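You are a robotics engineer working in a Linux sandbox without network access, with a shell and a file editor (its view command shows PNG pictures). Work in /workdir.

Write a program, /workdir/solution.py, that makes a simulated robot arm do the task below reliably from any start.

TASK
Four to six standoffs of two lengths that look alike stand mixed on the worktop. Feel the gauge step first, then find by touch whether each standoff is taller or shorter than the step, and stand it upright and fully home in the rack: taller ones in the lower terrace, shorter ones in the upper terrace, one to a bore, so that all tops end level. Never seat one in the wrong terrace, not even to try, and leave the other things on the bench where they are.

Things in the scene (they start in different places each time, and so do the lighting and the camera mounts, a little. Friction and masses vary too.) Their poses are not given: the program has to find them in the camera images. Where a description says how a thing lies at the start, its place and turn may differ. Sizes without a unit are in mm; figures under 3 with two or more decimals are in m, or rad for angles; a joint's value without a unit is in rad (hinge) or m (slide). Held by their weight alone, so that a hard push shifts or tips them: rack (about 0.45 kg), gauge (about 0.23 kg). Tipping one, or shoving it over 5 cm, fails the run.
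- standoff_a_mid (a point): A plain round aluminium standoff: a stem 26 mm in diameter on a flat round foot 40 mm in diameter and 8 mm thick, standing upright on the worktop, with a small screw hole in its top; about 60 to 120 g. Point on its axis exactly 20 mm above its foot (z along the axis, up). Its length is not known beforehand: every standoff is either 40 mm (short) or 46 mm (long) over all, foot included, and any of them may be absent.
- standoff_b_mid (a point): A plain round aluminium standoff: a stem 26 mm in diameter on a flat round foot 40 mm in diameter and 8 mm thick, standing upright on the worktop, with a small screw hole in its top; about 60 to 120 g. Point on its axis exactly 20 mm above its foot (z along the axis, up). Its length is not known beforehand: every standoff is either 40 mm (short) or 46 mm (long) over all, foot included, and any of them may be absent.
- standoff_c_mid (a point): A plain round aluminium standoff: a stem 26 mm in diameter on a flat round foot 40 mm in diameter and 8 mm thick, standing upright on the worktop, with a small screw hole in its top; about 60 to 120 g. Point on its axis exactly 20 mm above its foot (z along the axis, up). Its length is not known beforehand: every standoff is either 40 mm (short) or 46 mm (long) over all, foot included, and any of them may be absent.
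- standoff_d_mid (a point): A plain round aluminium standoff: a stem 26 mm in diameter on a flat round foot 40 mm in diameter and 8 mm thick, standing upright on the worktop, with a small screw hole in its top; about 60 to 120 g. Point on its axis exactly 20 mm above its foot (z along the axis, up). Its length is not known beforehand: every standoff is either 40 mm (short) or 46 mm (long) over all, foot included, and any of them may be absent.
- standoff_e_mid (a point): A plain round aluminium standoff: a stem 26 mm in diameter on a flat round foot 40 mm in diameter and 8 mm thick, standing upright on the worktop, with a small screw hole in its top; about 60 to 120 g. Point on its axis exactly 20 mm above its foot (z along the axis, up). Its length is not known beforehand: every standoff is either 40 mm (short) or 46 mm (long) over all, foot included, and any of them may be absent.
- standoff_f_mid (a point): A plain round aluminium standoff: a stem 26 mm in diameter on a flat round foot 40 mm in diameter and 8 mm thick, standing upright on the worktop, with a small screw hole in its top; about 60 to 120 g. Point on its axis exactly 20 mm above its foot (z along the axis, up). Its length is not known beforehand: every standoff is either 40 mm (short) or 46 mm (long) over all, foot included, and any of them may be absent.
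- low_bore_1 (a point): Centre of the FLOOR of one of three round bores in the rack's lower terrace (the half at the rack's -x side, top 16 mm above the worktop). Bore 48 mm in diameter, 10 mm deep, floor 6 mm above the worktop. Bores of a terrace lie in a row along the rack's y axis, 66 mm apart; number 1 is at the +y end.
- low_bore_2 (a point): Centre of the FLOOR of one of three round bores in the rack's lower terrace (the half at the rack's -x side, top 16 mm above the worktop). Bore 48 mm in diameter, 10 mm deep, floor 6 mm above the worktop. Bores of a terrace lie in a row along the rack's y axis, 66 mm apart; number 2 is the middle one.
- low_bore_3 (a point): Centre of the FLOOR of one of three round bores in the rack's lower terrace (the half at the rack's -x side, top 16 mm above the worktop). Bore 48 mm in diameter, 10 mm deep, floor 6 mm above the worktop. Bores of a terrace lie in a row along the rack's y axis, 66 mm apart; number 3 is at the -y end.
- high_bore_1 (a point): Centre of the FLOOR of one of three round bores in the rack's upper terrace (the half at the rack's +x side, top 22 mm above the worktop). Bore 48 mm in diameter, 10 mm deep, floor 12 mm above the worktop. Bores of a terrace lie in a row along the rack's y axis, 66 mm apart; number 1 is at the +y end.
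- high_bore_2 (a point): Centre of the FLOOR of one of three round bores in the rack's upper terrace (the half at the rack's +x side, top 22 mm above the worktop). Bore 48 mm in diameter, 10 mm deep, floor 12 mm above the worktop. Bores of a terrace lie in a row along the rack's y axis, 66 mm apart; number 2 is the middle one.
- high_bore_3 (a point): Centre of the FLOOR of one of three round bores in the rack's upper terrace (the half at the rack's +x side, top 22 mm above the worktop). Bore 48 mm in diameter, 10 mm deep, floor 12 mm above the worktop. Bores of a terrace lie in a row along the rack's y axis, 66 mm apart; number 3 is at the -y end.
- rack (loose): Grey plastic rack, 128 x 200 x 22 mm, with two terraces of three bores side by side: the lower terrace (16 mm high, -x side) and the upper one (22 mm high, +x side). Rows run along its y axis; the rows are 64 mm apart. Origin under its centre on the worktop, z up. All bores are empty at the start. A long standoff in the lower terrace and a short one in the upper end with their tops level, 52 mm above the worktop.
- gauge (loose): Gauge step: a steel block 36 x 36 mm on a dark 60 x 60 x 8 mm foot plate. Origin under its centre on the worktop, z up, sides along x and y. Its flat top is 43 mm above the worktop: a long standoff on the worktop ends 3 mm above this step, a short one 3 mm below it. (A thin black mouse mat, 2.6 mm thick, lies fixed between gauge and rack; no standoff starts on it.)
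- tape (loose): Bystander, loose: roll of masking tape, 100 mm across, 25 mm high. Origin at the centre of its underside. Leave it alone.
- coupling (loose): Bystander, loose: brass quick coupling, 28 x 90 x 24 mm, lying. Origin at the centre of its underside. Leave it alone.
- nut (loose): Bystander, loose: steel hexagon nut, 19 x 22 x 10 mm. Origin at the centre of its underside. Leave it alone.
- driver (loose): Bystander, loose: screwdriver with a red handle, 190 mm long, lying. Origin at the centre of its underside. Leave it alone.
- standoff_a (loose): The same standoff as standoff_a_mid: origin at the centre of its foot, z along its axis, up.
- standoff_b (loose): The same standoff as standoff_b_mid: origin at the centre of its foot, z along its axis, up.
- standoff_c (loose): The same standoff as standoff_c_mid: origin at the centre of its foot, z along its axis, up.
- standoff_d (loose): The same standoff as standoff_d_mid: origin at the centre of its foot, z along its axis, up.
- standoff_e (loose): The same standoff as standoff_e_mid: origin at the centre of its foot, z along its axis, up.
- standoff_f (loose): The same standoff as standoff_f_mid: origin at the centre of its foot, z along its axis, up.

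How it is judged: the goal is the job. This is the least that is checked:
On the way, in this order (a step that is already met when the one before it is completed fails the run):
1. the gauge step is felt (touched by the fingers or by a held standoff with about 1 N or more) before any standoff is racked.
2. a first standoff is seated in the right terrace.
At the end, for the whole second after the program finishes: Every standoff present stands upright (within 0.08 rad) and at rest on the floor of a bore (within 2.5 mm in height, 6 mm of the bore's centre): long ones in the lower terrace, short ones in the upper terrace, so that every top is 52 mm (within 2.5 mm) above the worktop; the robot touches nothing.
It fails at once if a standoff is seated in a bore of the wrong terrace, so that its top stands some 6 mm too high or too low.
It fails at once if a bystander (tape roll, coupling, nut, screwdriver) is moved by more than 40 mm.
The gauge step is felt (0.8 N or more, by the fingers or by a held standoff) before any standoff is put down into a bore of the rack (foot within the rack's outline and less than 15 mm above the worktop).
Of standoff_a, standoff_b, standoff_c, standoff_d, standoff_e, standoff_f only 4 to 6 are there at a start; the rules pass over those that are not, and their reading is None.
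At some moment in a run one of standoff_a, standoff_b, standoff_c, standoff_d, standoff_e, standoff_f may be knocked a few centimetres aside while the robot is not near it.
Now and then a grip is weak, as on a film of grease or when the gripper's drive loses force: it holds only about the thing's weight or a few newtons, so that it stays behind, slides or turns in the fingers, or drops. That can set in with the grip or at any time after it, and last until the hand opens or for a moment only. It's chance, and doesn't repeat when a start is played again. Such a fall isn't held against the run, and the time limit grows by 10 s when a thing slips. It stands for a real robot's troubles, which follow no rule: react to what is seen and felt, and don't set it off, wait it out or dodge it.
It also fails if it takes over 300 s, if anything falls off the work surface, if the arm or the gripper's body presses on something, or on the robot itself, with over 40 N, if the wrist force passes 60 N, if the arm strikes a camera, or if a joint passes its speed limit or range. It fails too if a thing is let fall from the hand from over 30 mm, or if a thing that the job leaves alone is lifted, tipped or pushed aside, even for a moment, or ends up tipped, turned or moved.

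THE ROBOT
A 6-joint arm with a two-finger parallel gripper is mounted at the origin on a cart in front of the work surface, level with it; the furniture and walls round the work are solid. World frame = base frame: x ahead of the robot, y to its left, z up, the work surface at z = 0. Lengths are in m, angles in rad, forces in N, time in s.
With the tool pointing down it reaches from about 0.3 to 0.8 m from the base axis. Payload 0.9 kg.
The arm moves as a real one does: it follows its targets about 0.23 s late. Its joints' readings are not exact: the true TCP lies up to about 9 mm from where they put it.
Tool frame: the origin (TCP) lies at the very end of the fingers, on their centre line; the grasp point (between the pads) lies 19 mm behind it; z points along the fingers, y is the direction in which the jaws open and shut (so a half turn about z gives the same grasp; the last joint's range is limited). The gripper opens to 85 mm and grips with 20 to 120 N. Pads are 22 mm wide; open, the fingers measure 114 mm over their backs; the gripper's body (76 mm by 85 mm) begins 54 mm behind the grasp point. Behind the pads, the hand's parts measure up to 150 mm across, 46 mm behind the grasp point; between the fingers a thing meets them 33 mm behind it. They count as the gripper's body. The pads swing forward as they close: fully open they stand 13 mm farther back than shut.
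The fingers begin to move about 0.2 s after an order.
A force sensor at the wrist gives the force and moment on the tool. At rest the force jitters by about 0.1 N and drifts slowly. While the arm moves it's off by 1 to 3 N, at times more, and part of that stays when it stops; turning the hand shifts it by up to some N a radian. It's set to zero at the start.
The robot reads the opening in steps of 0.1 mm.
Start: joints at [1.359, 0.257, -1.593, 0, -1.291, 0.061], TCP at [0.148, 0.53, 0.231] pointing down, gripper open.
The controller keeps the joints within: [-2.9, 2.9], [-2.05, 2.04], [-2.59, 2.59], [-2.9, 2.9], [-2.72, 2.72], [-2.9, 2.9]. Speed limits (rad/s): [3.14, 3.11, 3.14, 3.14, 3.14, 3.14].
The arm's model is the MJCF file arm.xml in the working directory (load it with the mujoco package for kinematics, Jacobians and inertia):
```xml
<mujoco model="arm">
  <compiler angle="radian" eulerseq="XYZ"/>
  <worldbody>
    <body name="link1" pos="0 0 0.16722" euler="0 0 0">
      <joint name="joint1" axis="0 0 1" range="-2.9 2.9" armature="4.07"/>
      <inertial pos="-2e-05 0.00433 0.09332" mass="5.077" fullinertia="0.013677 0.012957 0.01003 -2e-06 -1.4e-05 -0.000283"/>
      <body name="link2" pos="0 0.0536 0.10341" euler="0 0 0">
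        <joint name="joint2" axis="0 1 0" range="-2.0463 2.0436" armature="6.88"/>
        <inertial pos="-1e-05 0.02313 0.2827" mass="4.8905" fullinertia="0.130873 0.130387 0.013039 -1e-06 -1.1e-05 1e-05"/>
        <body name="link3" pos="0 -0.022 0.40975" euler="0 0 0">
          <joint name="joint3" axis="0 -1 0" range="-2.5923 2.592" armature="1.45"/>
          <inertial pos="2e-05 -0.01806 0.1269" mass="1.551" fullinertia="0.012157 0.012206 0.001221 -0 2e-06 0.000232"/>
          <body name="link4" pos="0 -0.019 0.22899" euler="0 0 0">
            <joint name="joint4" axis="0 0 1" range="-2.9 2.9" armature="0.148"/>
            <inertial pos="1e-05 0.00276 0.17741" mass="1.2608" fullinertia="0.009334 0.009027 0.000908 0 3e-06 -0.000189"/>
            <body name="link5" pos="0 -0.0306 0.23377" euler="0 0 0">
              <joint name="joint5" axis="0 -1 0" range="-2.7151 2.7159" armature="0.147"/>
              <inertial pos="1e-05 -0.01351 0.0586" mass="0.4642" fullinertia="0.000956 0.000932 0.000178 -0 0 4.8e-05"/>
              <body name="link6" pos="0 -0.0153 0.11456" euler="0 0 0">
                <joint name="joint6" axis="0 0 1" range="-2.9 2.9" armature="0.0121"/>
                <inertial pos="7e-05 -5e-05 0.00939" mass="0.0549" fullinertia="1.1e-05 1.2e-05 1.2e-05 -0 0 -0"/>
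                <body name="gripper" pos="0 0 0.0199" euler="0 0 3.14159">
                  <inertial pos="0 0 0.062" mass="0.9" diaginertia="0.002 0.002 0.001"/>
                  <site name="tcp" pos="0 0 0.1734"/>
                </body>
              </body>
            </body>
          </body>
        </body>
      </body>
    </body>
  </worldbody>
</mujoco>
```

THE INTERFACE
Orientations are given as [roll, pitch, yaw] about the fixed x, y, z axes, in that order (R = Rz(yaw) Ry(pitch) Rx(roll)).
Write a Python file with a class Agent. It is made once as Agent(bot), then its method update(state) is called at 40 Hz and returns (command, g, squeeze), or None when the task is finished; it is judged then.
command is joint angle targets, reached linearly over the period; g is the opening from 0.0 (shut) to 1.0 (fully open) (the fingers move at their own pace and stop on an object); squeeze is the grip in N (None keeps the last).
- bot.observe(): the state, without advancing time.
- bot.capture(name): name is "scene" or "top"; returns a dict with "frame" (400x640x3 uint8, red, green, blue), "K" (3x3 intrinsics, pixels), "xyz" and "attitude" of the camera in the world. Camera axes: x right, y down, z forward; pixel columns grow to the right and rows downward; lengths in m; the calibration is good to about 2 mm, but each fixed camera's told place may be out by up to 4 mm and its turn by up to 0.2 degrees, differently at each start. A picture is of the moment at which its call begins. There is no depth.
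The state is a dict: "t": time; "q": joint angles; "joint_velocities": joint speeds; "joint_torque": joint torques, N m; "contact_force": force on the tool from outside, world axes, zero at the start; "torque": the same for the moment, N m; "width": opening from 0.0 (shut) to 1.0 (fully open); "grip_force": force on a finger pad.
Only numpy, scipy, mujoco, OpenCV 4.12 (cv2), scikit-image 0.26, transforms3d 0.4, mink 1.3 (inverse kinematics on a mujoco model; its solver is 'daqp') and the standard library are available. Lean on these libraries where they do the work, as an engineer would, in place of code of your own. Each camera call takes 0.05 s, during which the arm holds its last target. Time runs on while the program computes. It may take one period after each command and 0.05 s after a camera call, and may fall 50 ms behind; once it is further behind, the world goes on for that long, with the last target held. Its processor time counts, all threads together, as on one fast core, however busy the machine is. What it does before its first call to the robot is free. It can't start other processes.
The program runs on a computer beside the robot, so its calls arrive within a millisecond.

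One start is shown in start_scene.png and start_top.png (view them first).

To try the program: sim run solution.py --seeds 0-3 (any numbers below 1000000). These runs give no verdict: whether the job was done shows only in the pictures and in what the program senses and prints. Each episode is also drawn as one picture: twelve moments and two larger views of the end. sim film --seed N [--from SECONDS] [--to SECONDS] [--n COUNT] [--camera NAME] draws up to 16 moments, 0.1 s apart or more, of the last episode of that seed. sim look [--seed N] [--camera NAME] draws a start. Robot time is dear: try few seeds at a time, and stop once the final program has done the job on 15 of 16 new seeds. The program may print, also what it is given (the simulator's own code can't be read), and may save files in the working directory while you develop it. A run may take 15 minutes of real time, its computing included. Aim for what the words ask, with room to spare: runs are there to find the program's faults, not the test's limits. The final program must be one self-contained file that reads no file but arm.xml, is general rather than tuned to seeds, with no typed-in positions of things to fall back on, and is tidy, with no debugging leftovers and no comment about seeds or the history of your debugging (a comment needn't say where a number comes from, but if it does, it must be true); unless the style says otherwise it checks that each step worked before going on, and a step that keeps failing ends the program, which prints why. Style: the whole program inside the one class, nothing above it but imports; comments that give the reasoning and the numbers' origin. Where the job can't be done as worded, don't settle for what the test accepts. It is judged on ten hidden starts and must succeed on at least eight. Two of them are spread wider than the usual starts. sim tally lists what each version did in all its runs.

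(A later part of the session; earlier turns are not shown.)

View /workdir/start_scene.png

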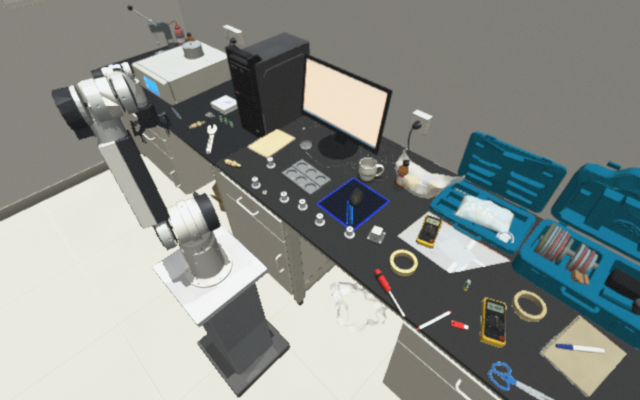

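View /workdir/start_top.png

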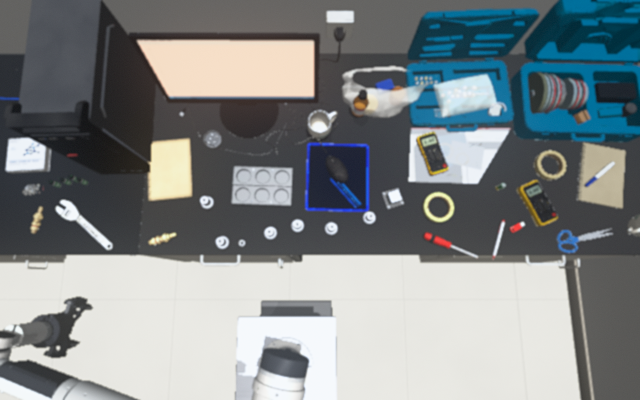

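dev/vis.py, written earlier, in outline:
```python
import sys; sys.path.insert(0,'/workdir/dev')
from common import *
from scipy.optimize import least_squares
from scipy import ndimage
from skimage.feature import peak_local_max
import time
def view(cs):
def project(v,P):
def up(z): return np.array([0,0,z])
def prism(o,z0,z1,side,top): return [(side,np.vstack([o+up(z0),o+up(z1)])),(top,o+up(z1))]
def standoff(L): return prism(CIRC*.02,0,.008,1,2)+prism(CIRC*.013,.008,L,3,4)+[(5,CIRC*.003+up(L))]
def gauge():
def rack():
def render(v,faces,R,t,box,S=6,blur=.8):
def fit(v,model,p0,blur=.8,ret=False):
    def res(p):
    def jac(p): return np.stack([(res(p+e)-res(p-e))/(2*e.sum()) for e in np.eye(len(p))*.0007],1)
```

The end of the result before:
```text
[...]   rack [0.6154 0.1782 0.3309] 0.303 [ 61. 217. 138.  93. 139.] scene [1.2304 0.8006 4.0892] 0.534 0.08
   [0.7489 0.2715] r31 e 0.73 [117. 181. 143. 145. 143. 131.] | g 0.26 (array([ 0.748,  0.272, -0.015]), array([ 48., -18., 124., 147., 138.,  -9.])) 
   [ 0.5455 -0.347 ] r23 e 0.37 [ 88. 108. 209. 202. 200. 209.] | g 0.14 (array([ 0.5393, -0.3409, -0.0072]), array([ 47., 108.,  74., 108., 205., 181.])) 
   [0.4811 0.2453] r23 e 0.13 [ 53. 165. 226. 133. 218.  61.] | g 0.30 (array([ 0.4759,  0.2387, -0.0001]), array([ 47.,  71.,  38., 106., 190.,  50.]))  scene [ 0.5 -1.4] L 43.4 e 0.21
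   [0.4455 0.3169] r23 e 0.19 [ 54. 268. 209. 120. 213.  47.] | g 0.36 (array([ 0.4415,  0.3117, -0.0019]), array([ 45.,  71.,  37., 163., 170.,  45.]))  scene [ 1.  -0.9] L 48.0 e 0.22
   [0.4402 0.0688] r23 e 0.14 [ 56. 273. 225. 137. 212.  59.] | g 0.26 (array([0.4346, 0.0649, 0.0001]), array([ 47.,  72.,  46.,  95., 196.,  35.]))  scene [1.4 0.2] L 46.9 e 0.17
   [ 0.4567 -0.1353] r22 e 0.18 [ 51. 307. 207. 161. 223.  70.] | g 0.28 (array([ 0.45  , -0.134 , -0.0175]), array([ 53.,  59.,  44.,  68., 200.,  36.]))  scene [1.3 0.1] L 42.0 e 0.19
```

```bash
cd /workdir; cat > dev/vis2.py <<'E'
from vis import *
np.set_printoptions(precision=4,suppress=True,linewidth=200)
D=load()
P={1:[[0.5325,0.0254],[0.3945,0.1592],[0.4246,-0.1198],[0.4467,-0.2794]],8:[[0.4182,0.1684],[0.4942,0.2291],[0.4343,-0.0049]],6:[[0.4536,0.1046],[0.5129,0.2527]]}
for gam in (1,1.5,2.2):
  for blur in (.6,.7,.8,.9,1.0,1.1):
    es=[];S=[]
    for i,ps in P.items():
        v=view(D[i]['top']); v['img']=255*(v['img']/255)**gam
        for p in ps:
            F=standoff(.043)
            _,e,s=fit(v,lambda p:(F,np.eye(3),np.r_[p,0]),np.array(p),blur=blur); es.append(e);S.append(s)
    print(gam,blur,np.mean(es).round(3),np.median(S,0).round())
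E
OMP_NUM_THREADS=1 python3 dev/vis2.py
```

```text
1 0.6 0.172 [ 69. 245. 222. 147. 226. 107.]
1 0.7 0.146 [ 66. 249. 230. 136. 229.  88.]
1 0.8 0.129 [ 62. 258. 239. 121. 234.  63.]
1 0.9 0.12 [ 58. 257. 249. 105. 238.  41.]
1 1.0 0.118 [ 54. 252. 260.  90. 244.  16.]
1 1.1 0.122 [ 49. 258. 270.  75. 251. -18.]
1.5 0.6 0.144 [ 34. 193. 200. 110. 212.  64.]
1.5 0.7 0.119 [ 30. 193. 209.  97. 216.  40.]
1.5 0.8 0.105 [ 26. 180. 219.  79. 219.  14.]
1.5 0.9 0.101 [ 22. 182. 230.  63. 226. -19.]
1.5 1.0 0.106 [ 17. 170. 241.  49. 231. -54.]
1.5 1.1 0.12 [ 12. 183. 252.  36. 236. -92.]
2.2 0.6 0.148 [ 10. 113. 174.  73. 192.  16.]
2.2 0.7 0.131 [  7. 101. 183.  57. 196. -12.]
2.2 0.8 0.127 [  3.  69. 192.  46. 202. -37.]
2.2 0.9 0.132 [ -2. 111. 201.  32. 207. -69.]
2.2 1.0 0.145 [  -7.   41.  209.   17.  212. -117.]
2.2 1.1 0.163 [ -12.   64.  222.    1.  219. -158.]
```

```bash
cd /workdir; cat > dev/exp1.py <<'E'
import numpy as np, mujoco, mink, pickle, time
from transforms3d.euler import euler2mat
class Agent:
    def __init__(s,bot):
        s.bot=bot; s.m=mujoco.MjModel.from_xml_path('arm.xml'); s.d=mujoco.MjData(s.m)
        s.cfg=mink.Configuration(s.m); s.task=mink.FrameTask('tcp','site',1.,1.)
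        s.st=bot.observe(); s.cfg.update(s.st['q']); s.pos,R=s.fk(s.st['q']); s.yaw=np.arctan2(R[1,0],R[0,0]); print(R,s.yaw)
        s.g=1.; s.sq=20; s.log=[]; s.caps={}; s.tag=''; s.script=s.run()
    def fk(s,q):
        s.d.qpos[:]=q; mujoco.mj_kinematics(s.m,s.d); return s.d.site_xpos[0].copy(),s.d.site_xmat[0].reshape(3,3).copy()
    def update(s,st):
        s.st=st
        r=next(s.script,None)
        s.log.append(dict(st,tag=s.tag,cmd=s.pos.copy(),qc=s.cfg.q.copy(),tcp=s.fk(st['q'])[0],g=s.g))
        if r is None: pickle.dump((s.log,s.caps),open('data/exp1.pkl','wb'))
        return r
    def step(s):
        s.task.set_target(mink.SE3.from_rotation_and_translation(mink.SO3.from_matrix(euler2mat(np.pi,0,s.yaw)),s.pos))
        for _ in range(2): s.cfg.integrate_inplace(mink.solve_ik(s.cfg,[s.task],1.,'daqp',1e-9),1.)
        yield s.cfg.q.copy(),s.g,s.sq
    def wait(s,t):
        for _ in range(round(t*40)): yield from s.step()
    def move(s,p,yaw=None,v=.3):
        p0,y0=s.pos.copy(),s.yaw; yaw=y0 if yaw is None else yaw; p=np.array(p,float)
        n=int(40*max(np.linalg.norm(p-p0)/v,abs(yaw-y0)/1.2,.5))
        for u in np.arange(1,n+1)/n:
            w=u**3*(10-15*u+6*u*u); s.pos=p0+w*(p-p0); s.yaw=y0+w*(yaw-y0); yield from s.step()
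    def touch(s,v,zmin,hold=.8):
        yield from s.wait(.5)
        f0=s.st['contact_force'][2]
        while s.pos[2]>zmin and s.st['contact_force'][2]-f0<3:
            s.pos=s.pos-[0,0,v/40]; yield from s.step()
        print(s.tag,s.fk(s.st['q'])[0],s.pos,s.st['contact_force'])
        if hold: yield from s.wait(hold)
    def snap(s,n): s.caps[n]={c:[s.bot.capture(c)] for c in('top','scene')}
    def run(s):
        s.snap('start'); s.g=0
        G=[.5669,-.3392]
        s.tag='go'; yield from s.move(G+[.12],np.pi if s.yaw>0 else -np.pi) 
        yield from s.move(G+[.06])
        s.tag='g5'; yield from s.touch(.005,.03); z=s.fk(s.st['q'])[0][2]; s.snap('gauge')
        s.tag='up'; yield from s.move(G+[z+.012])
        s.tag='g12'; yield from s.touch(.012,.03,0)
        s.tag='up'; yield from s.move(G+[.08])
        for p in ([.49,-.36],[.46,.07]):
            s.tag='go'; yield from s.move(p+[.08]); yield from s.move(p+[.015])
            s.tag='t%.2f'%p[1]; yield from s.touch(.01,-.015,0)
            s.tag='up'; yield from s.move(p+[.08])
        S=[.3945,.1592]
        s.tag='go'; yield from s.move(S+[.08]); yield from s.move(S+[.06])
        s.tag='s'; yield from s.touch(.01,.03,0); s.snap('stop')
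        s.tag='up'; yield from s.move(S+[.07]); s.g=.75; yield from s.wait(1.)
        y=s.yaw
        s.tag='down'; yield from s.move(S+[.014],v=.05); s.snap('open')
        s.tag='close'; s.g=0; yield from s.wait(1.5); s.snap('closed'); print(s.st)
        s.g=.75; yield from s.wait(1); yield from s.move(S+[.07]); yield from s.move(S+[.07],y-np.sign(y)*np.pi/2);yield from s.move(S+[.014],v=.05)
        s.tag='close2'; s.g=0; s.sq=50; yield from s.wait(1.5); s.snap('closed2'); print(s.st)
        s.tag='lift'; yield from s.move(S+[.045],v=.05); yield from s.wait(1); s.snap('lift')
        s.tag='put'; yield from s.move(S+[.02],v=.05); yield from s.touch(.008,.005,.5)
        s.g=.6; yield from s.wait(1); s.tag='up'; yield from s.move(S+[.12]); yield from s.move([.2,.35,.15]); yield from s.wait(.5); s.snap('end')
E
sim run dev/exp1.py --seeds 1; ls pics
```

```text
seed 1: stopped at 3.77 s: the force at the wrist passed 60 N (3.77 s)
  peaks (forces smoothed over 0.04 s; joint_speed as a share of its limit): {'wrist_N': 73.44, 'joint_speed': 0.76}
  printed:
    [[ 2.69440855e-01  9.63016894e-01 -2.96764430e-04]
     [ 9.63016295e-01 -2.69441018e-01 -1.07435811e-03]
     [-1.11458552e-03  3.68698635e-06 -9.99999379e-01]] 1.2979837870405642
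seed 1 drawn, picture: /workdir/pics/film_21_1.png
1 run
film_21_1.png
```

View /workdir/pics/film_21_1.png

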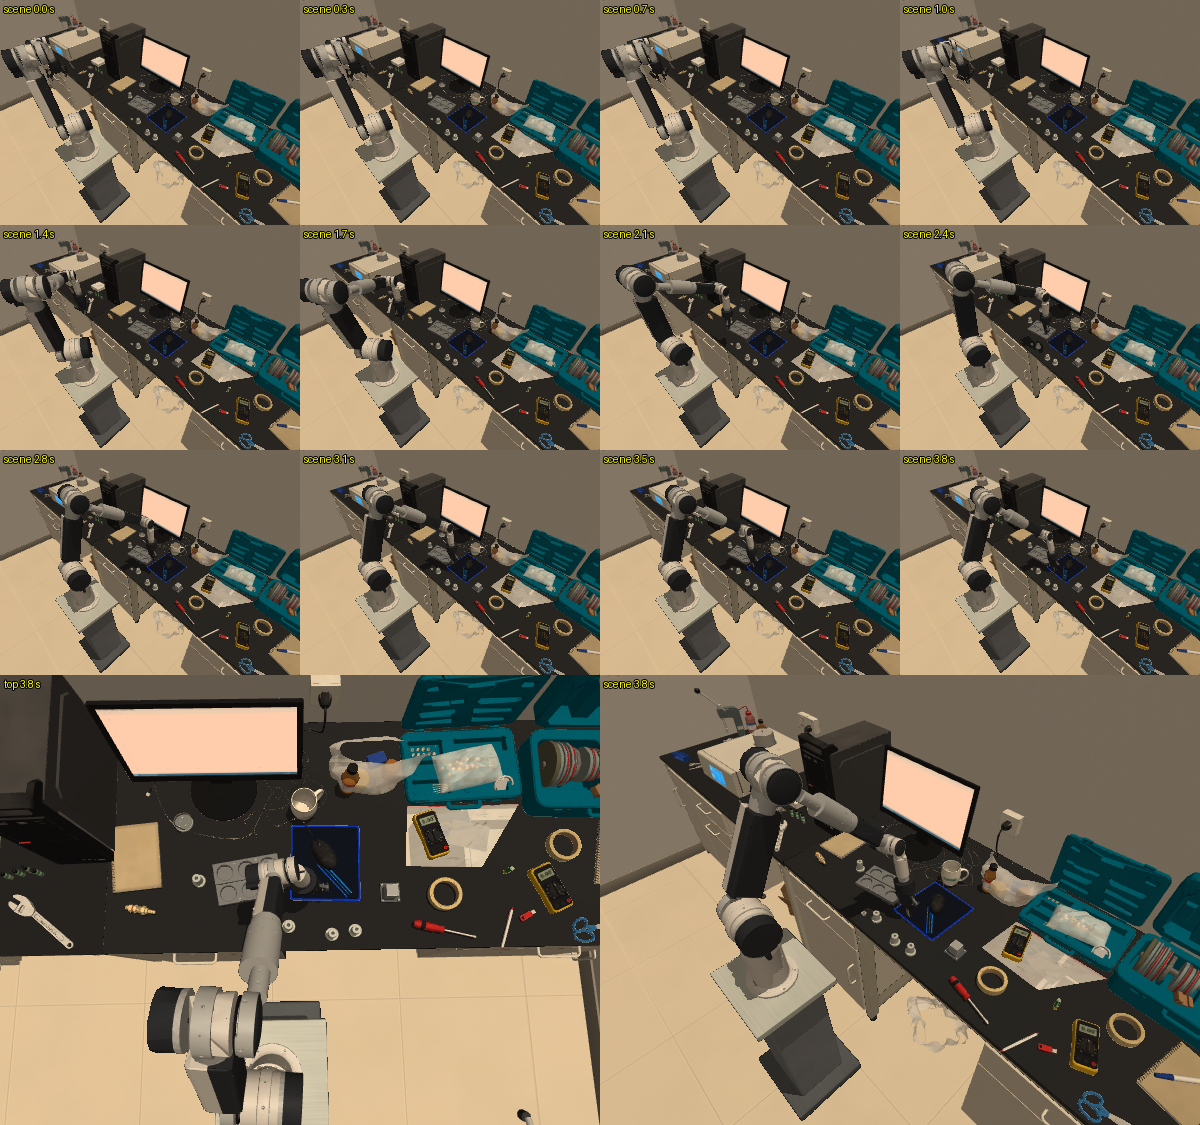

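```bash
cd /workdir; sed -i 's/G=\[.5669,-.3392\]/G=[.5183,-.3597]/; s/np.pi if s.yaw>0 else -np.pi/0./; s/(\[.49,-.36\],\[.46,.07\])/([.45,-.34],[.44,.15])/; s/S=\[.3945,.1592\]/S=[.4208,-.0502]/; s/y-np.sign(y)\*np.pi\/2/y+np.pi\/2/; s/S=\[.4208,-.0502\]/S=[.3939,-.1787]/' dev/exp1.py; sed -i 's/S=\[.3939,-.1787\]/S=[.5656,.2221]/; s/s.g=.75/s.g=.6/g' dev/exp1.py; sim run dev/exp1.py --seeds 1
cat > dev/plot.py <<'E'
import pickle,numpy as np,cv2,sys
def plot(log,t0,t1,out='/tmp/p.png',W=1600):
    L=[l for l in log if t0<=l['t']<=t1]; t=np.array([l['t'] for l in L])
    rows=[('F',np.array([l['contact_force'] for l in L])),('z cmd,tcp mm',np.array([[l['cmd'][2],l['tcp'][2]] for l in L])*1e3),('M',np.array([l['torque'] for l in L])),('width mm,grip',np.array([[l['width']*85,l['grip_force']] for l in L]))]
    H=260; im=np.full((H*len(rows),W,3),255,np.uint8)
    for i,(n,Y) in enumerate(rows):
        lo,hi=Y.min(),Y.max()+1e-6
        for v in np.linspace(lo,hi,6):
            y=int(i*H+H-10-(v-lo)/(hi-lo)*(H-30)); cv2.line(im,(0,y),(W,y),(225,)*3); cv2.putText(im,'%.2f'%v,(0,y),0,.4,(0,0,0))
        for s in range(int(t[0])+1,int(t[-1])+1,max(1,int((t[-1]-t[0])/40))):
            x=int((s-t[0])/(t[-1]-t[0])*W); cv2.line(im,(x,i*H),(x,i*H+H),(235,)*3); cv2.putText(im,str(s),(x,i*H+H),0,.35,(0,0,0))
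        for k in range(Y.shape[1]):
            cv2.polylines(im,[np.c_[(t-t[0])/(t[-1]-t[0])*W,i*H+H-10-(Y[:,k]-lo)/(hi-lo)*(H-30)].astype(np.int32)],False,[(0,0,255),(0,160,0),(255,0,0)][k],1,16)
        cv2.putText(im,n,(60,i*H+15),0,.5,(0,0,0))
    cv2.imwrite(out,im)
if __name__=='__main__':
    plot(pickle.load(open(sys.argv[1],'rb'))[0],float(sys.argv[2]),float(sys.argv[3]))
E
python3 dev/plot.py data/exp1.pkl 0 100
```

View /tmp/p.png

```text
seed 1: ran (39.73 s)
  peaks (forces smoothed over 0.04 s; joint_speed as a share of its limit): {'wrist_N': 18.87, 'joint_speed': 0.62}
  printed:
    [[ 2.69440855e-01  9.63016894e-01 -2.96764430e-04]
     [ 9.63016295e-01 -2.69441018e-01 -1.07435811e-03]
     [-1.11458552e-03  3.68698635e-06 -9.99999379e-01]] 1.2979837870405642
    g5 [ 0.51831853 -0.35970114  0.04794386] [ 0.5183  -0.3597   0.04675] [-5.79485664  0.80479969  3.38638331]
    g12 [ 0.51847789 -0.35980693  0.04789961] [ 0.5183     -0.3597      0.04489143] [-6.99420933  1.3411309   8.19296632]
    t-0.34 [ 0.45002231 -0.34001598  0.00436283] [ 0.45  -0.34   0.002] [-6.88483789  1.19798525  8.53095632]
    t0.15 [0.44002145 0.14997955 0.00374947] [0.44   0.15   0.0015] [-5.48941586  0.62992543  3.21759297]
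    s [0.5658872  0.22219715 0.05077157] [0.5656  0.2221  0.04825] [-6.46609994 -0.44549134  6.64095334]
    {'t': 25.375, 'q': array([ 4.29004366e-01,  6.23196596e-01, -1.60036479e+00, -1.33307660e-04,
           -9.17462571e-01,  4.29026038e-01]), 'joint_velocities': array([-8.10422235e-05,  2.37660293e-04, -1.07551868e-03, -1.04287113e-03,
           -1.52383473e-03, -1.10941274e-04]), 'joint_torque': array([  4.99354491, -16.75228416,   6.01966691,   0.08934269,
             0.9680479 ,   0.19488135]), 'contact_force': array([-5.39772514, -0.63981281,  5.22175596]), 'torque': array([-0.14613371, -0.01772618, -0.0214119 ]), 'grip_force': 21.57522350549698, 'width': 0.29778688524590163}
    {'t': 30.875, 'q': array([ 4.29036838e-01,  6.22740676e-01, -1.60007624e+00, -1.01912452e-04,
           -9.17540413e-01, -1.14178051e+00]), 'joint_velocities': array([ 0.00053325,  0.00024861, -0.00074316, -0.00270812,  0.00079962,
            0.00097662]), 'joint_torque': array([  4.80552378, -16.30738354,   5.92834908,   0.48154517,
             0.98718843,  -0.21689322]), 'contact_force': array([-0.08085892,  1.85872505, 12.18153852]), 'torque': array([ 0.132175  ,  0.02647767, -0.0108674 ]), 'grip_force': 50.13322860002518, 'width': 0.2909016393442623}
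    put [0.56558926 0.22219085 0.0148972 ] [0.5656 0.2221 0.013 ] [0.19248238 0.98385077 4.67979789]
seed 1 drawn, picture: /workdir/pics/film_22_1.png
1 run
```

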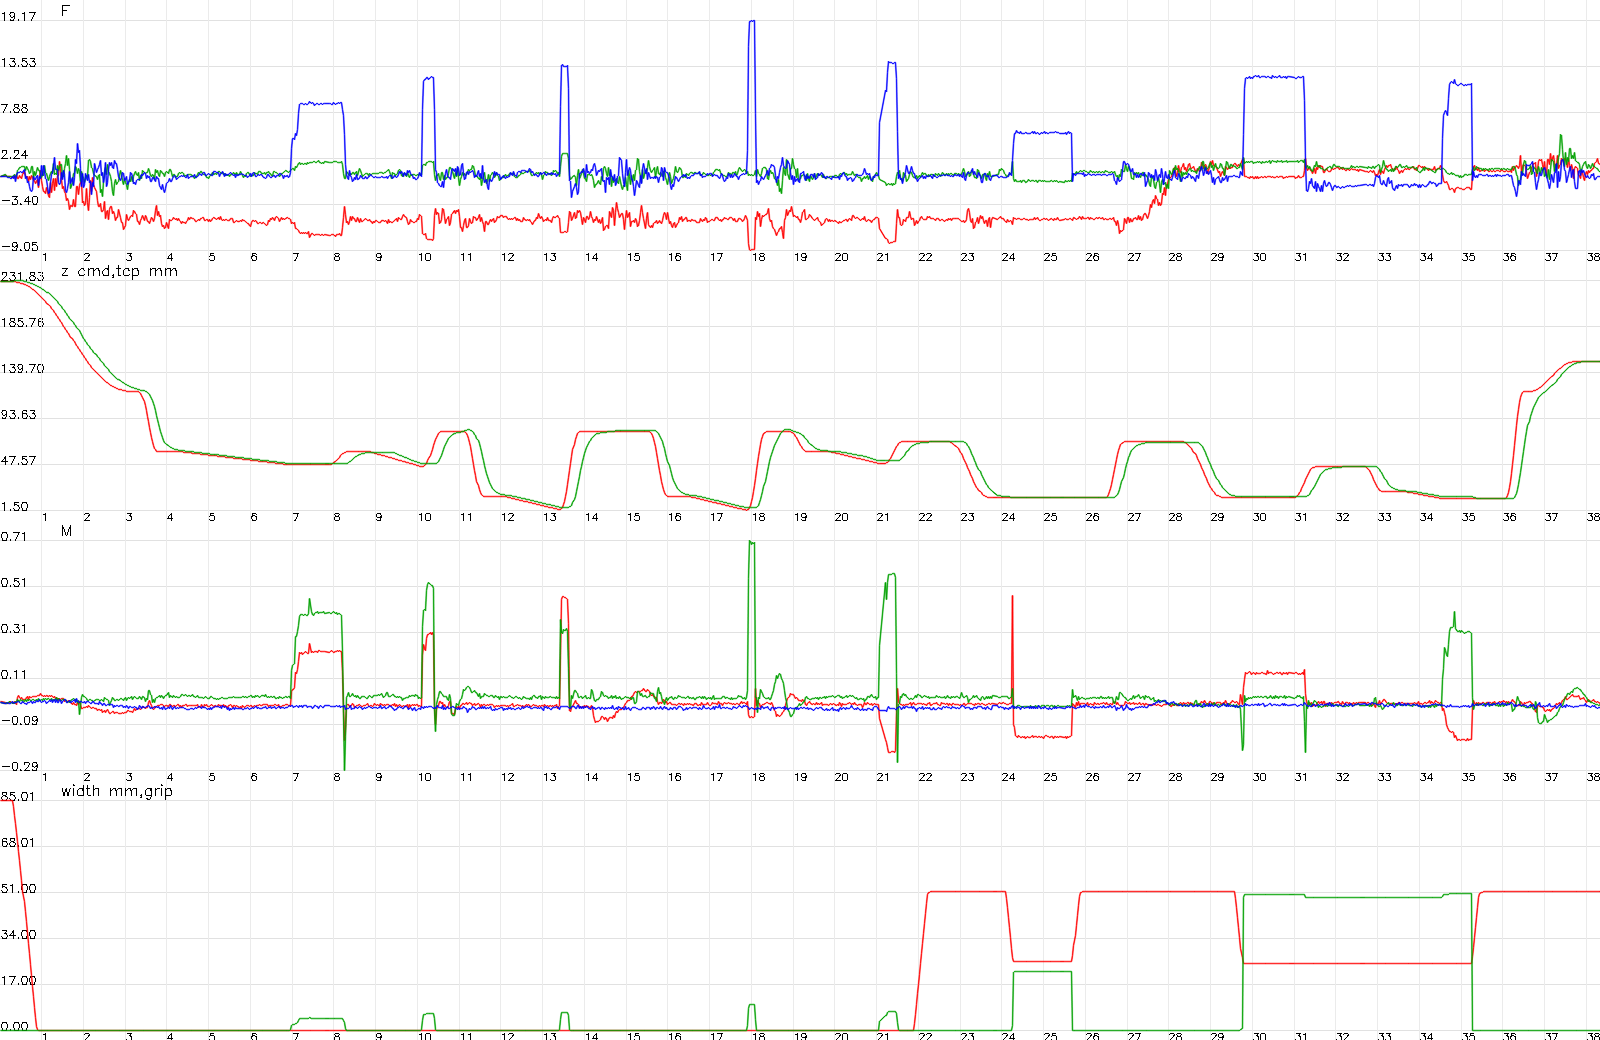

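```bash
cd /workdir; python3 -c "
import sys; sys.path.insert(0,'dev')
from vis import *
np.set_printoptions(precision=2,suppress=True,linewidth=200)
log,caps=pickle.load(open('data/exp1.pkl','rb'))
for a,b in ((6.85,7.3),(8.1,8.35),(13.2,13.65),(17.7,18.1),(20.95,21.5),(24.,24.35),(29.55,29.8),(31.05,31.35),(34.35,34.85)):
  for l in log:
    if a<=l['t']<=b: print('%.3f'%l['t'],l['tag'],l['cmd']*1e3,l['tcp']*1e3,l['contact_force'],l['torque'],round(l['grip_force'],1),round(l['width']*85,1))
  print()
ims=[]
for n in ('gauge','stop','open','closed2','lift','end'):
  c=caps[n]; ims.append(np.hstack([c['top'][0]['frame'][120:260,150:430,::-1],c['scene'][0]['frame'][110:250,220:420,::-1]]))
cv2.imwrite('/tmp/a.png',cv2.resize(np.vstack([np.hstack(ims[i:i+2]) for i in (0,2,4)]),None,fx=2,fy=2,interpolation=cv2.INTER_CUBIC))
F=standoff(.046)
for n in ('start','end'):
  v=view(caps[n]['top']); v['img']=255*(v['img']/255)**1.5
  print(fit(v,lambda p:(F,np.eye(3),np.r_[p,0]),np.array([.5656,.2221]))[0]*1e3)
"
```

View /tmp/a.png

```text
6.850 g5 [ 518.3  -359.7    47.25] [ 518.31 -359.68   48.49] [-5.19  0.66 -0.05] [-0.01  0.03 -0.02] 0.0 0.0
6.875 g5 [ 518.3  -359.7    47.12] [ 518.31 -359.69   48.37] [-5.03  0.57  0.07] [-0.01  0.03 -0.02] 0.0 0.0
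6.900 g5 [ 518.3 -359.7   47. ] [ 518.31 -359.69   48.24] [-5.15  0.43 -0.12] [-0.01  0.03 -0.02] 0.0 0.0
6.925 g5 [ 518.3  -359.7    46.87] [ 518.31 -359.69   48.12] [-5.18  0.59 -0.02] [-0.01  0.03 -0.01] 0.0 0.0
6.950 g5 [ 518.3  -359.7    46.75] [ 518.31 -359.69   47.99] [-5.26  0.65  0.49] [-0.01  0.02 -0.02] 0.2 0.0
6.975 g5 [ 518.3  -359.7    46.75] [ 518.32 -359.7    47.94] [-5.79  0.8   3.39] [ 0.05  0.14 -0.01] 1.5 -0.0
7.000 g5 [ 518.3  -359.7    46.75] [ 518.32 -359.7    47.93] [-5.69  0.92  4.58] [ 0.06  0.16 -0.01] 2.2 -0.0
7.025 g5 [ 518.3  -359.7    46.75] [ 518.32 -359.7    47.93] [-5.84  0.92  4.67] [ 0.06  0.17 -0.02] 2.2 -0.0
7.050 g5 [ 518.3  -359.7    46.75] [ 518.32 -359.7    47.93] [-5.65  0.76  4.49] [ 0.07  0.17 -0.01] 2.2 -0.0
7.075 g5 [ 518.3  -359.7    46.75] [ 518.33 -359.71   47.92] [-6.4   1.19  5.23] [ 0.13  0.29 -0.01] 2.4 -0.0
7.100 g5 [ 518.3  -359.7    46.75] [ 518.33 -359.71   47.93] [-6.38  1.07  4.97] [ 0.13  0.29 -0.01] 2.4 -0.0
7.125 g5 [ 518.3  -359.7    46.75] [ 518.33 -359.71   47.92] [-6.52  1.29  5.75] [ 0.15  0.31 -0.01] 2.6 -0.0
7.150 g5 [ 518.3  -359.7    46.75] [ 518.38 -359.74   47.9 ] [-6.62  1.56  7.73] [ 0.18  0.34 -0.02] 3.7 -0.0
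7.175 g5 [ 518.3  -359.7    46.75] [ 518.39 -359.75   47.89] [-6.88  1.68  8.86] [ 0.22  0.38 -0.01] 4.4 -0.0
7.200 g5 [ 518.3  -359.7    46.75] [ 518.39 -359.75   47.89] [-7.01  1.49  8.91] [ 0.22  0.39 -0.02] 4.4 -0.0
7.225 g5 [ 518.3  -359.7    46.75] [ 518.4  -359.75   47.89] [-6.88  1.54  8.92] [ 0.22  0.39 -0.01] 4.4 -0.0
7.250 g5 [ 518.3  -359.7    46.75] [ 518.39 -359.75   47.89] [-7.08  1.59  8.92] [ 0.21  0.39 -0.02] 4.4 -0.0
7.275 g5 [ 518.3  -359.7    46.75] [ 518.39 -359.75   47.89] [-6.9   1.5   8.82] [ 0.22  0.38 -0.01] 4.4 -0.0
7.300 g5 [ 518.3  -359.7    46.75] [ 518.39 -359.75   47.89] [-7.02  1.57  8.74] [ 0.22  0.39 -0.01] 4.4 -0.0

8.100 up [ 518.3  -359.7    53.32] [ 518.49 -359.81   47.89] [-7.2   1.64  9.01] [ 0.23  0.39 -0.02] 4.4 -0.0
8.125 up [ 518.3  -359.7    54.54] [ 518.49 -359.81   47.89] [-7.01  1.66  8.94] [ 0.23  0.39 -0.01] 4.4 -0.0
8.150 up [ 518.3  -359.7    55.72] [ 518.49 -359.81   47.89] [-7.23  1.74  8.99] [ 0.22  0.39 -0.02] 4.4 -0.0
8.175 up [ 518.3 -359.7   56.8] [ 518.49 -359.81   47.89] [-7.23  1.83  9.03] [ 0.23  0.39 -0.01] 4.4 -0.0
8.200 up [ 518.3  -359.7    57.75] [ 518.48 -359.8    47.89] [-6.26  1.46  8.17] [ 0.14  0.23 -0.02] 4.1 -0.0
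8.225 up [ 518.3  -359.7    58.53] [ 518.46 -359.79   47.9 ] [-5.11  0.39  7.43] [-0.02 -0.04 -0.02] 3.6 0.0
8.250 up [ 518.3  -359.7    59.13] [ 518.45 -359.78   47.92] [-3.76 -0.32  5.17] [-0.17 -0.29 -0.01] 2.6 0.0
8.275 up [ 518.3  -359.7    59.54] [ 518.26 -359.66   47.98] [-4.7  -0.34  1.42] [-0.12 -0.15 -0.03] 0.7 0.0
8.300 up [ 518.3  -359.7    59.78] [ 517.78 -359.36   48.13] [-5.62  0.58  0.22] [-0.01  0.03 -0.02] 0.0 0.0
8.325 up [ 518.3  -359.7    59.88] [ 517.21 -359.01   48.47] [-5.54  0.52 -0.18] [-0.01  0.03 -0.02] 0.0 0.0
8.350 up [ 518.3  -359.7    59.89] [ 516.77 -358.74   48.96] [-5.92  0.2  -0.38] [-0.01  0.05 -0.03] 0.0 0.0

13.200 t-0.34 [ 450. -340.    4.] [ 450.01 -339.99    6.48] [-5.66  0.06  0.45] [-0.02  0.03 -0.03] 0.0 0.0
13.225 t-0.34 [ 450.   -340.      3.75] [ 450.01 -339.99    6.23] [-5.16  0.16  0.23] [-0.01  0.02 -0.02] 0.0 0.0
13.250 t-0.34 [ 450.  -340.     3.5] [ 450.01 -339.99    5.98] [-4.9   0.7   0.33] [-0.02  0.02 -0.02] 0.0 0.0
13.275 t-0.34 [ 450.   -340.      3.25] [ 450.01 -339.99    5.73] [-5.04  0.54  0.15] [-0.01  0.02 -0.02] 0.0 0.0
13.300 t-0.34 [ 450. -340.    3.] [ 450.01 -339.99    5.48] [-5.1   0.73  0.36] [-0.01  0.02 -0.02] 0.0 0.0
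13.325 t-0.34 [ 450.   -340.      2.75] [ 450.01 -339.99    5.23] [-4.91  0.62 -0.01] [-0.01  0.03 -0.02] 0.0 0.0
13.350 t-0.34 [ 450.  -340.     2.5] [ 450.01 -339.99    4.98] [-4.87  0.28  0.21] [-0.02  0.02 -0.02] 0.0 0.0
13.375 t-0.34 [ 450.   -340.      2.25] [ 450.01 -339.99    4.74] [-5.06  0.49  0.28] [-0.01  0.02 -0.02] 0.0 0.0
13.400 t-0.34 [ 450. -340.    2.] [ 450.01 -339.99    4.48] [-5.16 -0.08  0.31] [-0.01  0.02 -0.03] 0.0 0.0
13.425 up [ 450.   -340.      2.09] [ 450.02 -340.02    4.36] [-6.88  1.2   8.53] [ 0.21  0.37 -0.01] 4.0 -0.0
13.450 up [ 450.   -340.      2.67] [ 450.01 -340.03    4.33] [-6.85  2.44 13.57] [ 0.45  0.31 -0.01] 6.6 -0.0
13.475 up [ 450.   -340.      4.08] [ 450.01 -340.03    4.33] [-6.92  2.79 13.65] [ 0.47  0.3  -0.02] 6.6 -0.0
13.500 up [ 450.   -340.      6.52] [ 450.01 -340.03    4.33] [-6.92  2.74 13.5 ] [ 0.47  0.32 -0.02] 6.5 -0.0
13.525 up [ 450.   -340.     10.07] [ 450.01 -340.04    4.34] [-6.77  2.81 13.42] [ 0.46  0.32 -0.02] 6.6 -0.0
13.550 up [ 450.   -340.     14.72] [ 450.01 -340.03    4.33] [-6.76  2.76 13.48] [ 0.46  0.32 -0.02] 6.6 -0.0
13.575 up [ 450.   -340.     20.34] [ 450.02 -340.03    4.34] [-6.92  2.82 13.52] [ 0.46  0.33 -0.02] 6.6 -0.0
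13.600 up [ 450.   -340.     26.76] [ 450.01 -340.03    4.33] [-6.77  2.81 13.61] [ 0.45  0.31 -0.02] 6.6 -0.0
13.625 up [ 450.   -340.     33.74] [ 450.01 -340.03    4.36] [-5.63  2.18 10.82] [ 0.35  0.15 -0.02] 5.3 -0.0
13.650 up [ 450. -340.   41.] [ 449.9  -339.96    4.52] [-4.28  0.05 -0.55] [-0.03 -0.02 -0.02] 0.0 0.0

17.700 t0.15 [440.   150.     3.25] [440.02 149.98   5.74] [-5.17  0.83 -0.35] [-0.01  0.03 -0.02] 0.0 0.0
17.725 t0.15 [440. 150.   3.] [440.02 149.98   5.49] [-5.15  1.13  0.  ] [-0.01  0.03 -0.01] 0.0 0.0
17.750 t0.15 [440.   150.     2.75] [440.02 149.98   5.24] [-5.26  0.65  0.24] [ 0.01  0.03 -0.02] 0.0 0.0
17.775 t0.15 [440.  150.    2.5] [440.02 149.98   4.99] [-5.49  0.63  0.17] [-0.    0.02 -0.02] 0.0 0.0
17.800 t0.15 [440.   150.     2.25] [440.01 149.98   4.74] [-5.48  0.68  0.3 ] [ 0.    0.02 -0.01] 0.0 0.0
17.825 t0.15 [440. 150.   2.] [440.02 149.98   4.49] [-5.17  0.83  0.25] [ 0.    0.02 -0.01] 0.0 0.0
17.850 t0.15 [440.   150.     1.75] [440.02 149.98   4.24] [-4.84  0.69  0.38] [-0.    0.02 -0.01] 0.0 0.0
17.875 t0.15 [440.  150.    1.5] [440.02 149.98   3.99] [-5.    0.38  0.38] [-0.01  0.02 -0.02] 0.0 0.0
17.900 up [440.   150.     1.59] [440.02 149.98   3.75] [-5.49  0.63  3.22] [ 0.01  0.06 -0.01] 1.8 0.0
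17.925 up [440.   150.     2.17] [440.03 149.99   3.67] [-8.28  0.14 15.97] [-0.05  0.54 -0.02] 8.0 0.0
17.950 up [440.   150.     3.59] [440.04 149.99   3.66] [-9.04  0.19 19.02] [-0.06  0.71 -0.03] 9.3 0.0
17.975 up [440.   150.     6.05] [440.03 149.99   3.66] [-9.05  0.08 19.04] [-0.06  0.71 -0.02] 9.4 0.0
18.000 up [440.   150.     9.63] [440.03 149.99   3.66] [-8.96  0.21 19.17] [-0.06  0.69 -0.02] 9.4 0.0
18.025 up [440.  150.   14.3] [440.03 149.99   3.66] [-8.95  0.13 18.95] [-0.07  0.7  -0.02] 9.4 0.0
18.050 up [440.   150.    19.96] [440.03 149.99   3.66] [-9.02  0.13 19.08] [-0.06  0.7  -0.02] 9.4 0.0
18.075 up [440.   150.    26.42] [440.03 149.99   3.66] [-8.95  0.24 19.06] [-0.06  0.7  -0.03] 9.4 0.0
18.100 up [440.   150.    33.44] [440.01 149.98   3.74] [-5.05  0.73  7.72] [ 0.06  0.02 -0.02] 3.8 0.0

20.950 s [565.6  222.1   49.25] [566.02 222.26  52.03] [-5.35  0.04 -0.17] [-0.    0.02 -0.02] 0.0 0.0
20.975 s [565.6 222.1  49. ] [565.97 222.24  51.75] [-5.05  0.24  0.17] [-0.01  0.03 -0.02] 0.0 0.0
21.000 s [565.6  222.1   48.75] [565.93 222.22  51.47] [-5.09  0.5   0.11] [-0.01  0.01 -0.02] 0.0 0.0
21.025 s [565.6 222.1  48.5] [565.89 222.2   51.19] [-5.03  0.28  0.13] [-0.01  0.02 -0.02] 0.0 0.0
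21.050 s [565.6  222.1   48.25] [565.86 222.19  50.92] [-5.19  0.03  0.1 ] [-0.01  0.03 -0.03] 0.0 0.0
21.075 up [565.6  222.1   48.28] [565.89 222.2   50.77] [-6.47 -0.45  6.64] [-0.07  0.25 -0.03] 3.1 0.0
21.200 up [565.6  222.1   48.44] [565.92 222.21  50.74] [-7.68 -0.81 10.51] [-0.16  0.53 -0.03] 5.2 0.0
21.225 up [565.6  222.1   48.83] [566.   222.24  50.74] [-7.66 -1.13 10.42] [-0.17  0.45 -0.04] 5.3 0.0
21.250 up [565.6  222.1   49.51] [566.08 222.28  50.72] [-7.72 -1.06 12.78] [-0.2   0.53 -0.03] 6.4 0.0
21.275 up [565.6 222.1  50.5] [566.08 222.28  50.71] [-8.09 -0.9  14.07] [-0.22  0.56 -0.02] 6.9 0.0
21.300 up [565.6 222.1  51.8] [566.09 222.28  50.72] [-8.2  -1.   13.94] [-0.22  0.56 -0.02] 6.9 0.0
21.325 up [565.6  222.1   53.36] [566.08 222.28  50.71] [-8.09 -0.98 13.92] [-0.22  0.56 -0.02] 6.9 0.0
21.350 up [565.6  222.1   55.15] [566.09 222.28  50.71] [-8.18 -0.9  13.9 ] [-0.21  0.56 -0.02] 6.9 0.0
21.375 up [565.6 222.1  57.1] [566.08 222.28  50.71] [-8.14 -1.09 13.88] [-0.21  0.57 -0.03] 6.9 0.0
21.400 up [565.6  222.1   59.12] [566.08 222.28  50.71] [-8.04 -0.84 13.84] [-0.21  0.57 -0.03] 6.9 0.0
21.425 up [565.6  222.1   61.15] [566.08 222.28  50.71] [-8.04 -0.98 13.99] [-0.22  0.57 -0.02] 6.9 0.0
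21.450 up [565.6 222.1  63.1] [566.08 222.28  50.71] [-8.06 -0.91 13.93] [-0.21  0.55 -0.03] 6.9 0.0
21.475 up [565.6  222.1   64.89] [566.04 222.25  50.73] [-5.85 -0.   11.99] [-0.04  0.13 -0.03] 5.9 0.0
21.500 up [565.6  222.1   66.45] [566.   222.24  50.78] [-4.05  0.5   5.49] [ 0.06 -0.26 -0.02] 2.7 0.0

24.000 close [565.6 222.1  14. ] [565.7  222.11  15.35] [-5.13  0.98 -0.03] [-0.    0.03 -0.02] 0.0 51.1
24.025 close [565.6 222.1  14. ] [565.71 222.12  15.17] [-5.2   0.69 -0.19] [ 0.    0.03 -0.02] 0.0 51.1
24.050 close [565.6 222.1  14. ] [565.72 222.13  15.03] [-5.47  0.32 -0.2 ] [-0.    0.03 -0.03] 0.0 51.1
24.075 close [565.6 222.1  14. ] [565.73 222.13  14.9 ] [-5.5   0.19 -0.2 ] [-0.    0.03 -0.02] 0.0 51.1
24.100 close [565.6 222.1  14. ] [565.73 222.13  14.8 ] [-5.65 -0.04 -0.19] [-0.01  0.03 -0.02] 0.0 48.6
24.125 close [565.6 222.1  14. ] [565.73 222.13  14.7 ] [-5.34  0.   -0.08] [-0.01  0.03 -0.02] 0.0 45.2
24.150 close [565.6 222.1  14. ] [565.73 222.13  14.62] [-5.51  0.25 -0.07] [-0.01  0.02 -0.03] 0.0 41.6
24.175 close [565.6 222.1  14. ] [565.72 222.13  14.54] [-5.51  0.27  0.43] [-0.    0.02 -0.02] 0.0 37.7
24.200 close [565.6 222.1  14. ] [565.72 222.13  14.48] [-5.46  0.29  0.26] [-0.    0.02 -0.02] 0.0 34.1
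24.225 close [565.6 222.1  14. ] [565.71 222.12  14.41] [-5.5   0.42  0.06] [-0.    0.03 -0.02] 0.0 30.3
24.250 close [565.6 222.1  14. ] [565.71 222.15  14.37] [-5.86  1.77  1.93] [ 0.47  0.06 -0.01] 1.6 26.6
24.275 close [565.6 222.1  14. ] [565.81 222.16  14.43] [-5.04 -0.32  4.07] [-0.09 -0.02 -0.02] 21.3 25.3
24.300 close [565.6 222.1  14. ] [565.81 222.15  14.42] [-5.12 -0.62  5.22] [-0.11 -0.02 -0.02] 21.6 25.3
24.325 close [565.6 222.1  14. ] [565.81 222.15  14.42] [-5.21 -0.39  5.3 ] [-0.14 -0.02 -0.02] 21.6 25.3
24.350 close [565.6 222.1  14. ] [565.81 222.15  14.43] [-5.31 -0.69  5.58] [-0.15 -0.02 -0.02] 21.6 25.3

29.550 close2 [565.6 222.1  14. ] [565.66 222.11  15.79] [1.39 1.28 0.14] [ 0.01 -0.01 -0.02] 0.0 51.1
29.575 close2 [565.6 222.1  14. ] [565.68 222.12  15.55] [1.55 1.16 0.13] [ 0.   -0.02 -0.01] 0.0 51.1
29.600 close2 [565.6 222.1  14. ] [565.7  222.13  15.35] [1.58 1.14 0.02] [ 0.   -0.01 -0.02] 0.0 48.6
29.625 close2 [565.6 222.1  14. ] [565.71 222.14  15.18] [ 1.31  0.92 -0.09] [ 0.01 -0.01 -0.01] 0.0 45.2
29.650 close2 [565.6 222.1  14. ] [565.72 222.14  15.04] [ 1.14  0.92 -0.08] [ 0.   -0.02 -0.02] 0.0 41.6
29.675 close2 [565.6 222.1  14. ] [565.73 222.14  14.91] [ 1.39  1.07 -0.19] [-0.   -0.01 -0.02] 0.0 37.7
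29.700 close2 [565.6 222.1  14. ] [565.73 222.14  14.8 ] [ 1.28  1.08 -0.2 ] [-0.01 -0.01 -0.01] 0.0 34.1
29.725 close2 [565.6 222.1  14. ] [565.84 222.18  14.75] [1.4  1.5  0.64] [ 0.04 -0.03 -0.01] 0.0 30.3
29.750 close2 [565.6 222.1  14. ] [565.83 222.19  14.64] [2.09 0.79 0.11] [-0.01 -0.21 -0.01] 0.5 26.6
29.775 close2 [565.6 222.1  14. ] [566.06 222.3   14.86] [2.2  2.31 5.17] [ 0.07 -0.18 -0.01] 49.1 24.7
29.800 close2 [565.6 222.1  14. ] [566.03 222.29  14.81] [ 0.02  1.62 10.72] [ 0.1   0.03 -0.01] 50.0 24.7

31.050 lift [565.6 222.1  15.1] [566.03 222.29  14.81] [-0.21  1.84 12.  ] [ 0.13  0.02 -0.01] 50.1 24.7
31.075 lift [565.6 222.1  16. ] [566.03 222.29  14.8 ] [-0.1   1.89 12.13] [ 0.13  0.03 -0.01] 50.1 24.7
31.100 lift [565.6  222.1   17.21] [566.03 222.29  14.8 ] [ 0.05  1.7  12.24] [ 0.13  0.03 -0.01] 50.1 24.7
31.125 lift [565.6  222.1   18.72] [566.03 222.29  14.8 ] [-0.1   1.82 12.16] [ 0.13  0.03 -0.01] 50.1 24.7
31.150 lift [565.6  222.1   20.51] [566.03 222.29  14.81] [-0.15  1.97 12.14] [ 0.12  0.02 -0.01] 50.1 24.7
31.175 lift [565.6  222.1   22.53] [566.03 222.29  14.81] [-0.1   1.93 12.13] [ 0.13  0.03 -0.01] 50.1 24.7
31.200 lift [565.6  222.1   24.75] [566.03 222.29  14.81] [-0.03  1.91 12.27] [ 0.13  0.02 -0.01] 50.1 24.7
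31.225 lift [565.6  222.1   27.09] [566.03 222.29  14.81] [ 0.01  1.75 12.21] [ 0.13  0.03 -0.01] 50.1 24.7
31.250 lift [565.6 222.1  29.5] [566.03 222.29  14.82] [0.72 2.04 9.34] [ 0.15 -0.08  0.  ] 50.0 24.7
31.275 lift [565.6  222.1   31.91] [565.95 222.24  14.89] [2.23 1.02 1.86] [ 0.04 -0.22 -0.  ] 49.0 24.7
31.300 lift [565.6  222.1   34.25] [565.49 222.04  15.07] [ 1.11  1.13 -1.74] [ 0.01 -0.01 -0.01] 49.0 24.7
31.325 lift [565.6  222.1   36.47] [564.88 221.76  15.54] [ 0.69  1.27 -1.81] [-0.01 -0.02 -0.01] 49.0 24.7
31.350 lift [565.6  222.1   38.49] [564.27 221.48  16.3 ] [ 0.96  0.99 -1.46] [-0.    0.01 -0.02] 49.0 24.7

34.350 put [565.6 222.1  14.4] [565.56 222.18  16.36] [ 1.17  0.41 -0.94] [ 0.   -0.02 -0.01] 49.1 24.7
34.375 put [565.6 222.1  14.2] [565.56 222.18  16.16] [ 0.75  0.5  -0.83] [ 0.01 -0.01 -0.  ] 49.1 24.7
34.400 put [565.6 222.1  14. ] [565.56 222.18  15.96] [ 0.79  0.87 -1.27] [ 0.   -0.01 -0.01] 49.1 24.7
34.425 put [565.6 222.1  13.8] [565.56 222.18  15.76] [ 0.94  0.8  -1.19] [ 0.   -0.01 -0.01] 49.1 24.7
34.450 put [565.6 222.1  13.6] [565.56 222.17  15.57] [ 0.99  0.99 -0.83] [ 0.   -0.01 -0.01] 49.1 24.7
34.475 put [565.6 222.1  13.4] [565.55 222.18  15.37] [ 1.    0.91 -0.83] [-0.   -0.01 -0.01] 49.1 24.7
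34.500 put [565.6 222.1  13.2] [565.56 222.18  15.17] [ 1.27  0.88 -0.86] [ 0.   -0.01 -0.01] 49.1 24.7
34.525 put [565.6 222.1  13. ] [565.56 222.18  14.97] [ 1.05  0.96 -0.87] [ 0.   -0.01 -0.01] 49.1 24.7
34.550 put [565.6 222.1  13. ] [565.59 222.19  14.9 ] [0.19 0.98 4.68] [-0.03  0.1  -0.01] 49.5 24.7
34.575 put [565.6 222.1  13. ] [565.58 222.19  14.87] [-0.48  0.93  7.48] [-0.02  0.15 -0.01] 49.9 24.7
34.600 put [565.6 222.1  13. ] [565.59 222.19  14.87] [-0.82  0.83  7.78] [-0.04  0.24 -0.01] 49.9 24.7
34.625 put [565.6 222.1  13. ] [565.61 222.2   14.87] [-0.81  0.66  8.02] [-0.06  0.23 -0.01] 49.9 24.7
34.650 put [565.6 222.1  13. ] [565.68 222.23  14.87] [-0.69  0.42  7.81] [-0.1   0.21 -0.02] 49.9 24.7
34.675 put [565.6 222.1  13. ] [565.77 222.27  14.87] [-0.9   0.3   7.48] [-0.11  0.21 -0.01] 49.9 24.7
34.700 put [565.6 222.1  13. ] [565.83 222.3   14.85] [-1.15  0.34  9.51] [-0.12  0.26 -0.02] 50.1 24.7
34.725 put [565.6 222.1  13. ] [565.84 222.3   14.83] [-1.58  0.25 11.2 ] [-0.13  0.31 -0.01] 50.3 24.7
34.750 put [565.6 222.1  13. ] [565.84 222.3   14.83] [-1.67  0.39 11.56] [-0.13  0.33 -0.01] 50.4 24.7
34.775 put [565.6 222.1  13. ] [565.84 222.3   14.83] [-1.56  0.46 11.57] [-0.13  0.33 -0.01] 50.4 24.7
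34.800 put [565.6 222.1  13. ] [565.84 222.3   14.83] [-1.55  0.23 11.5 ] [-0.13  0.33 -0.02] 50.4 24.7
34.825 put [565.6 222.1  13. ] [565.84 222.3   14.83] [-1.6   0.29 11.33] [-0.13  0.34 -0.01] 50.4 24.7
34.850 put [565.6 222.1  13. ] [565.84 222.3   14.83] [-2.04  0.2  11.86] [-0.15  0.4  -0.01] 50.4 24.7

[564.7  221.43]
[561.84 221.05]
```

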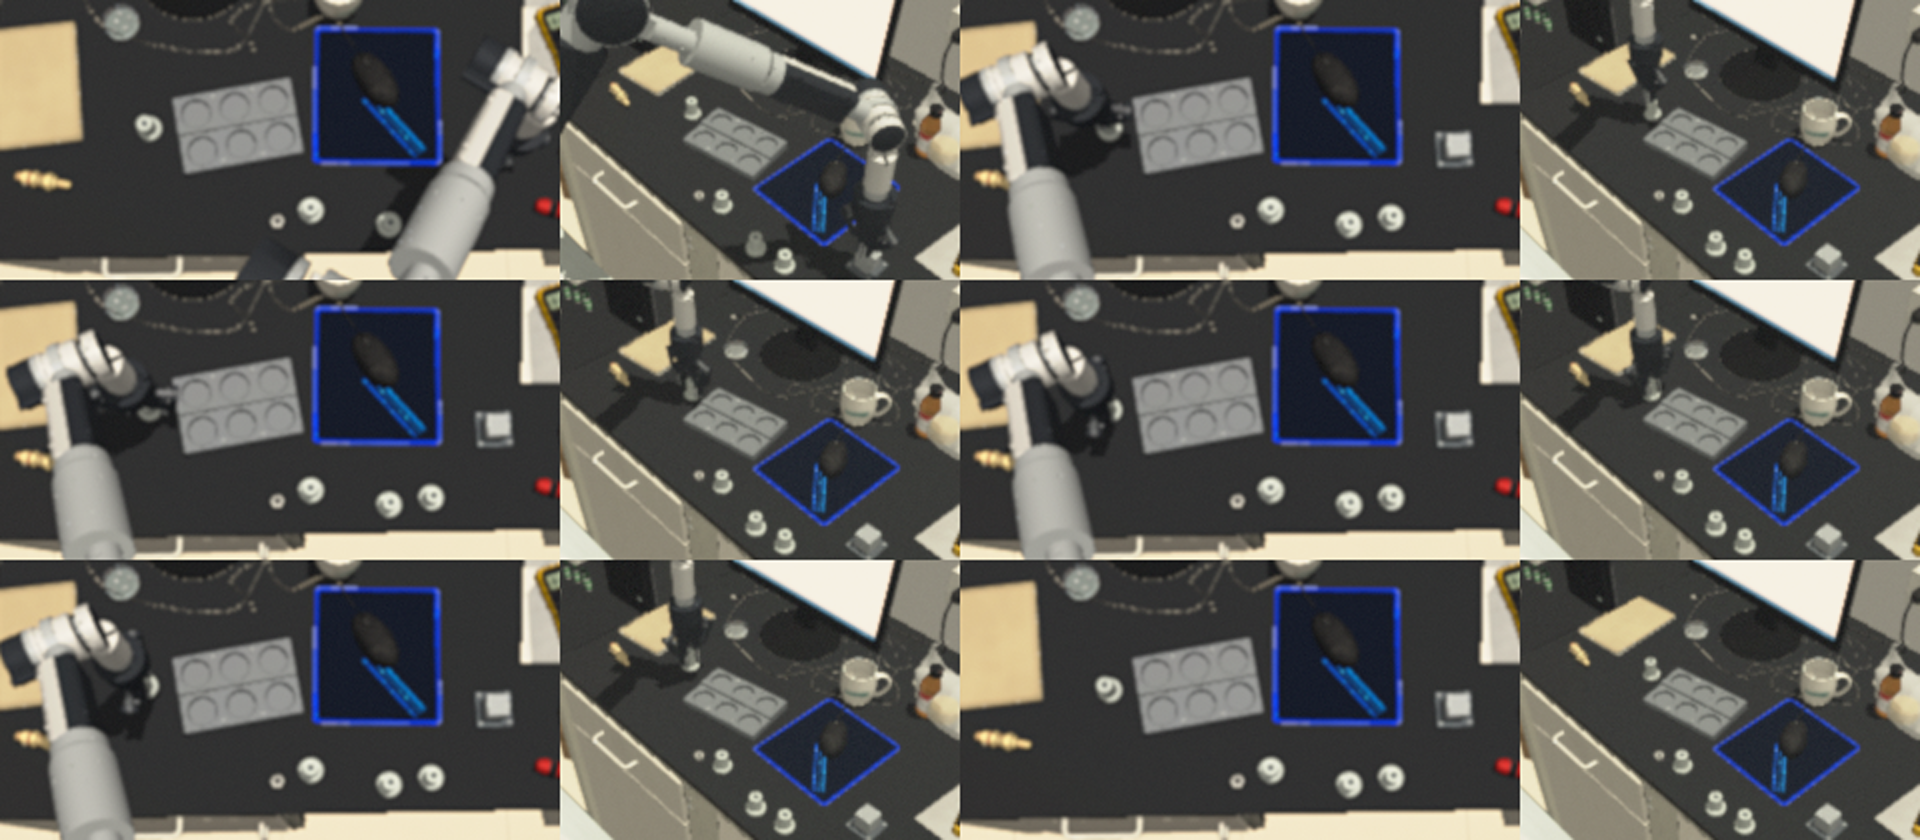

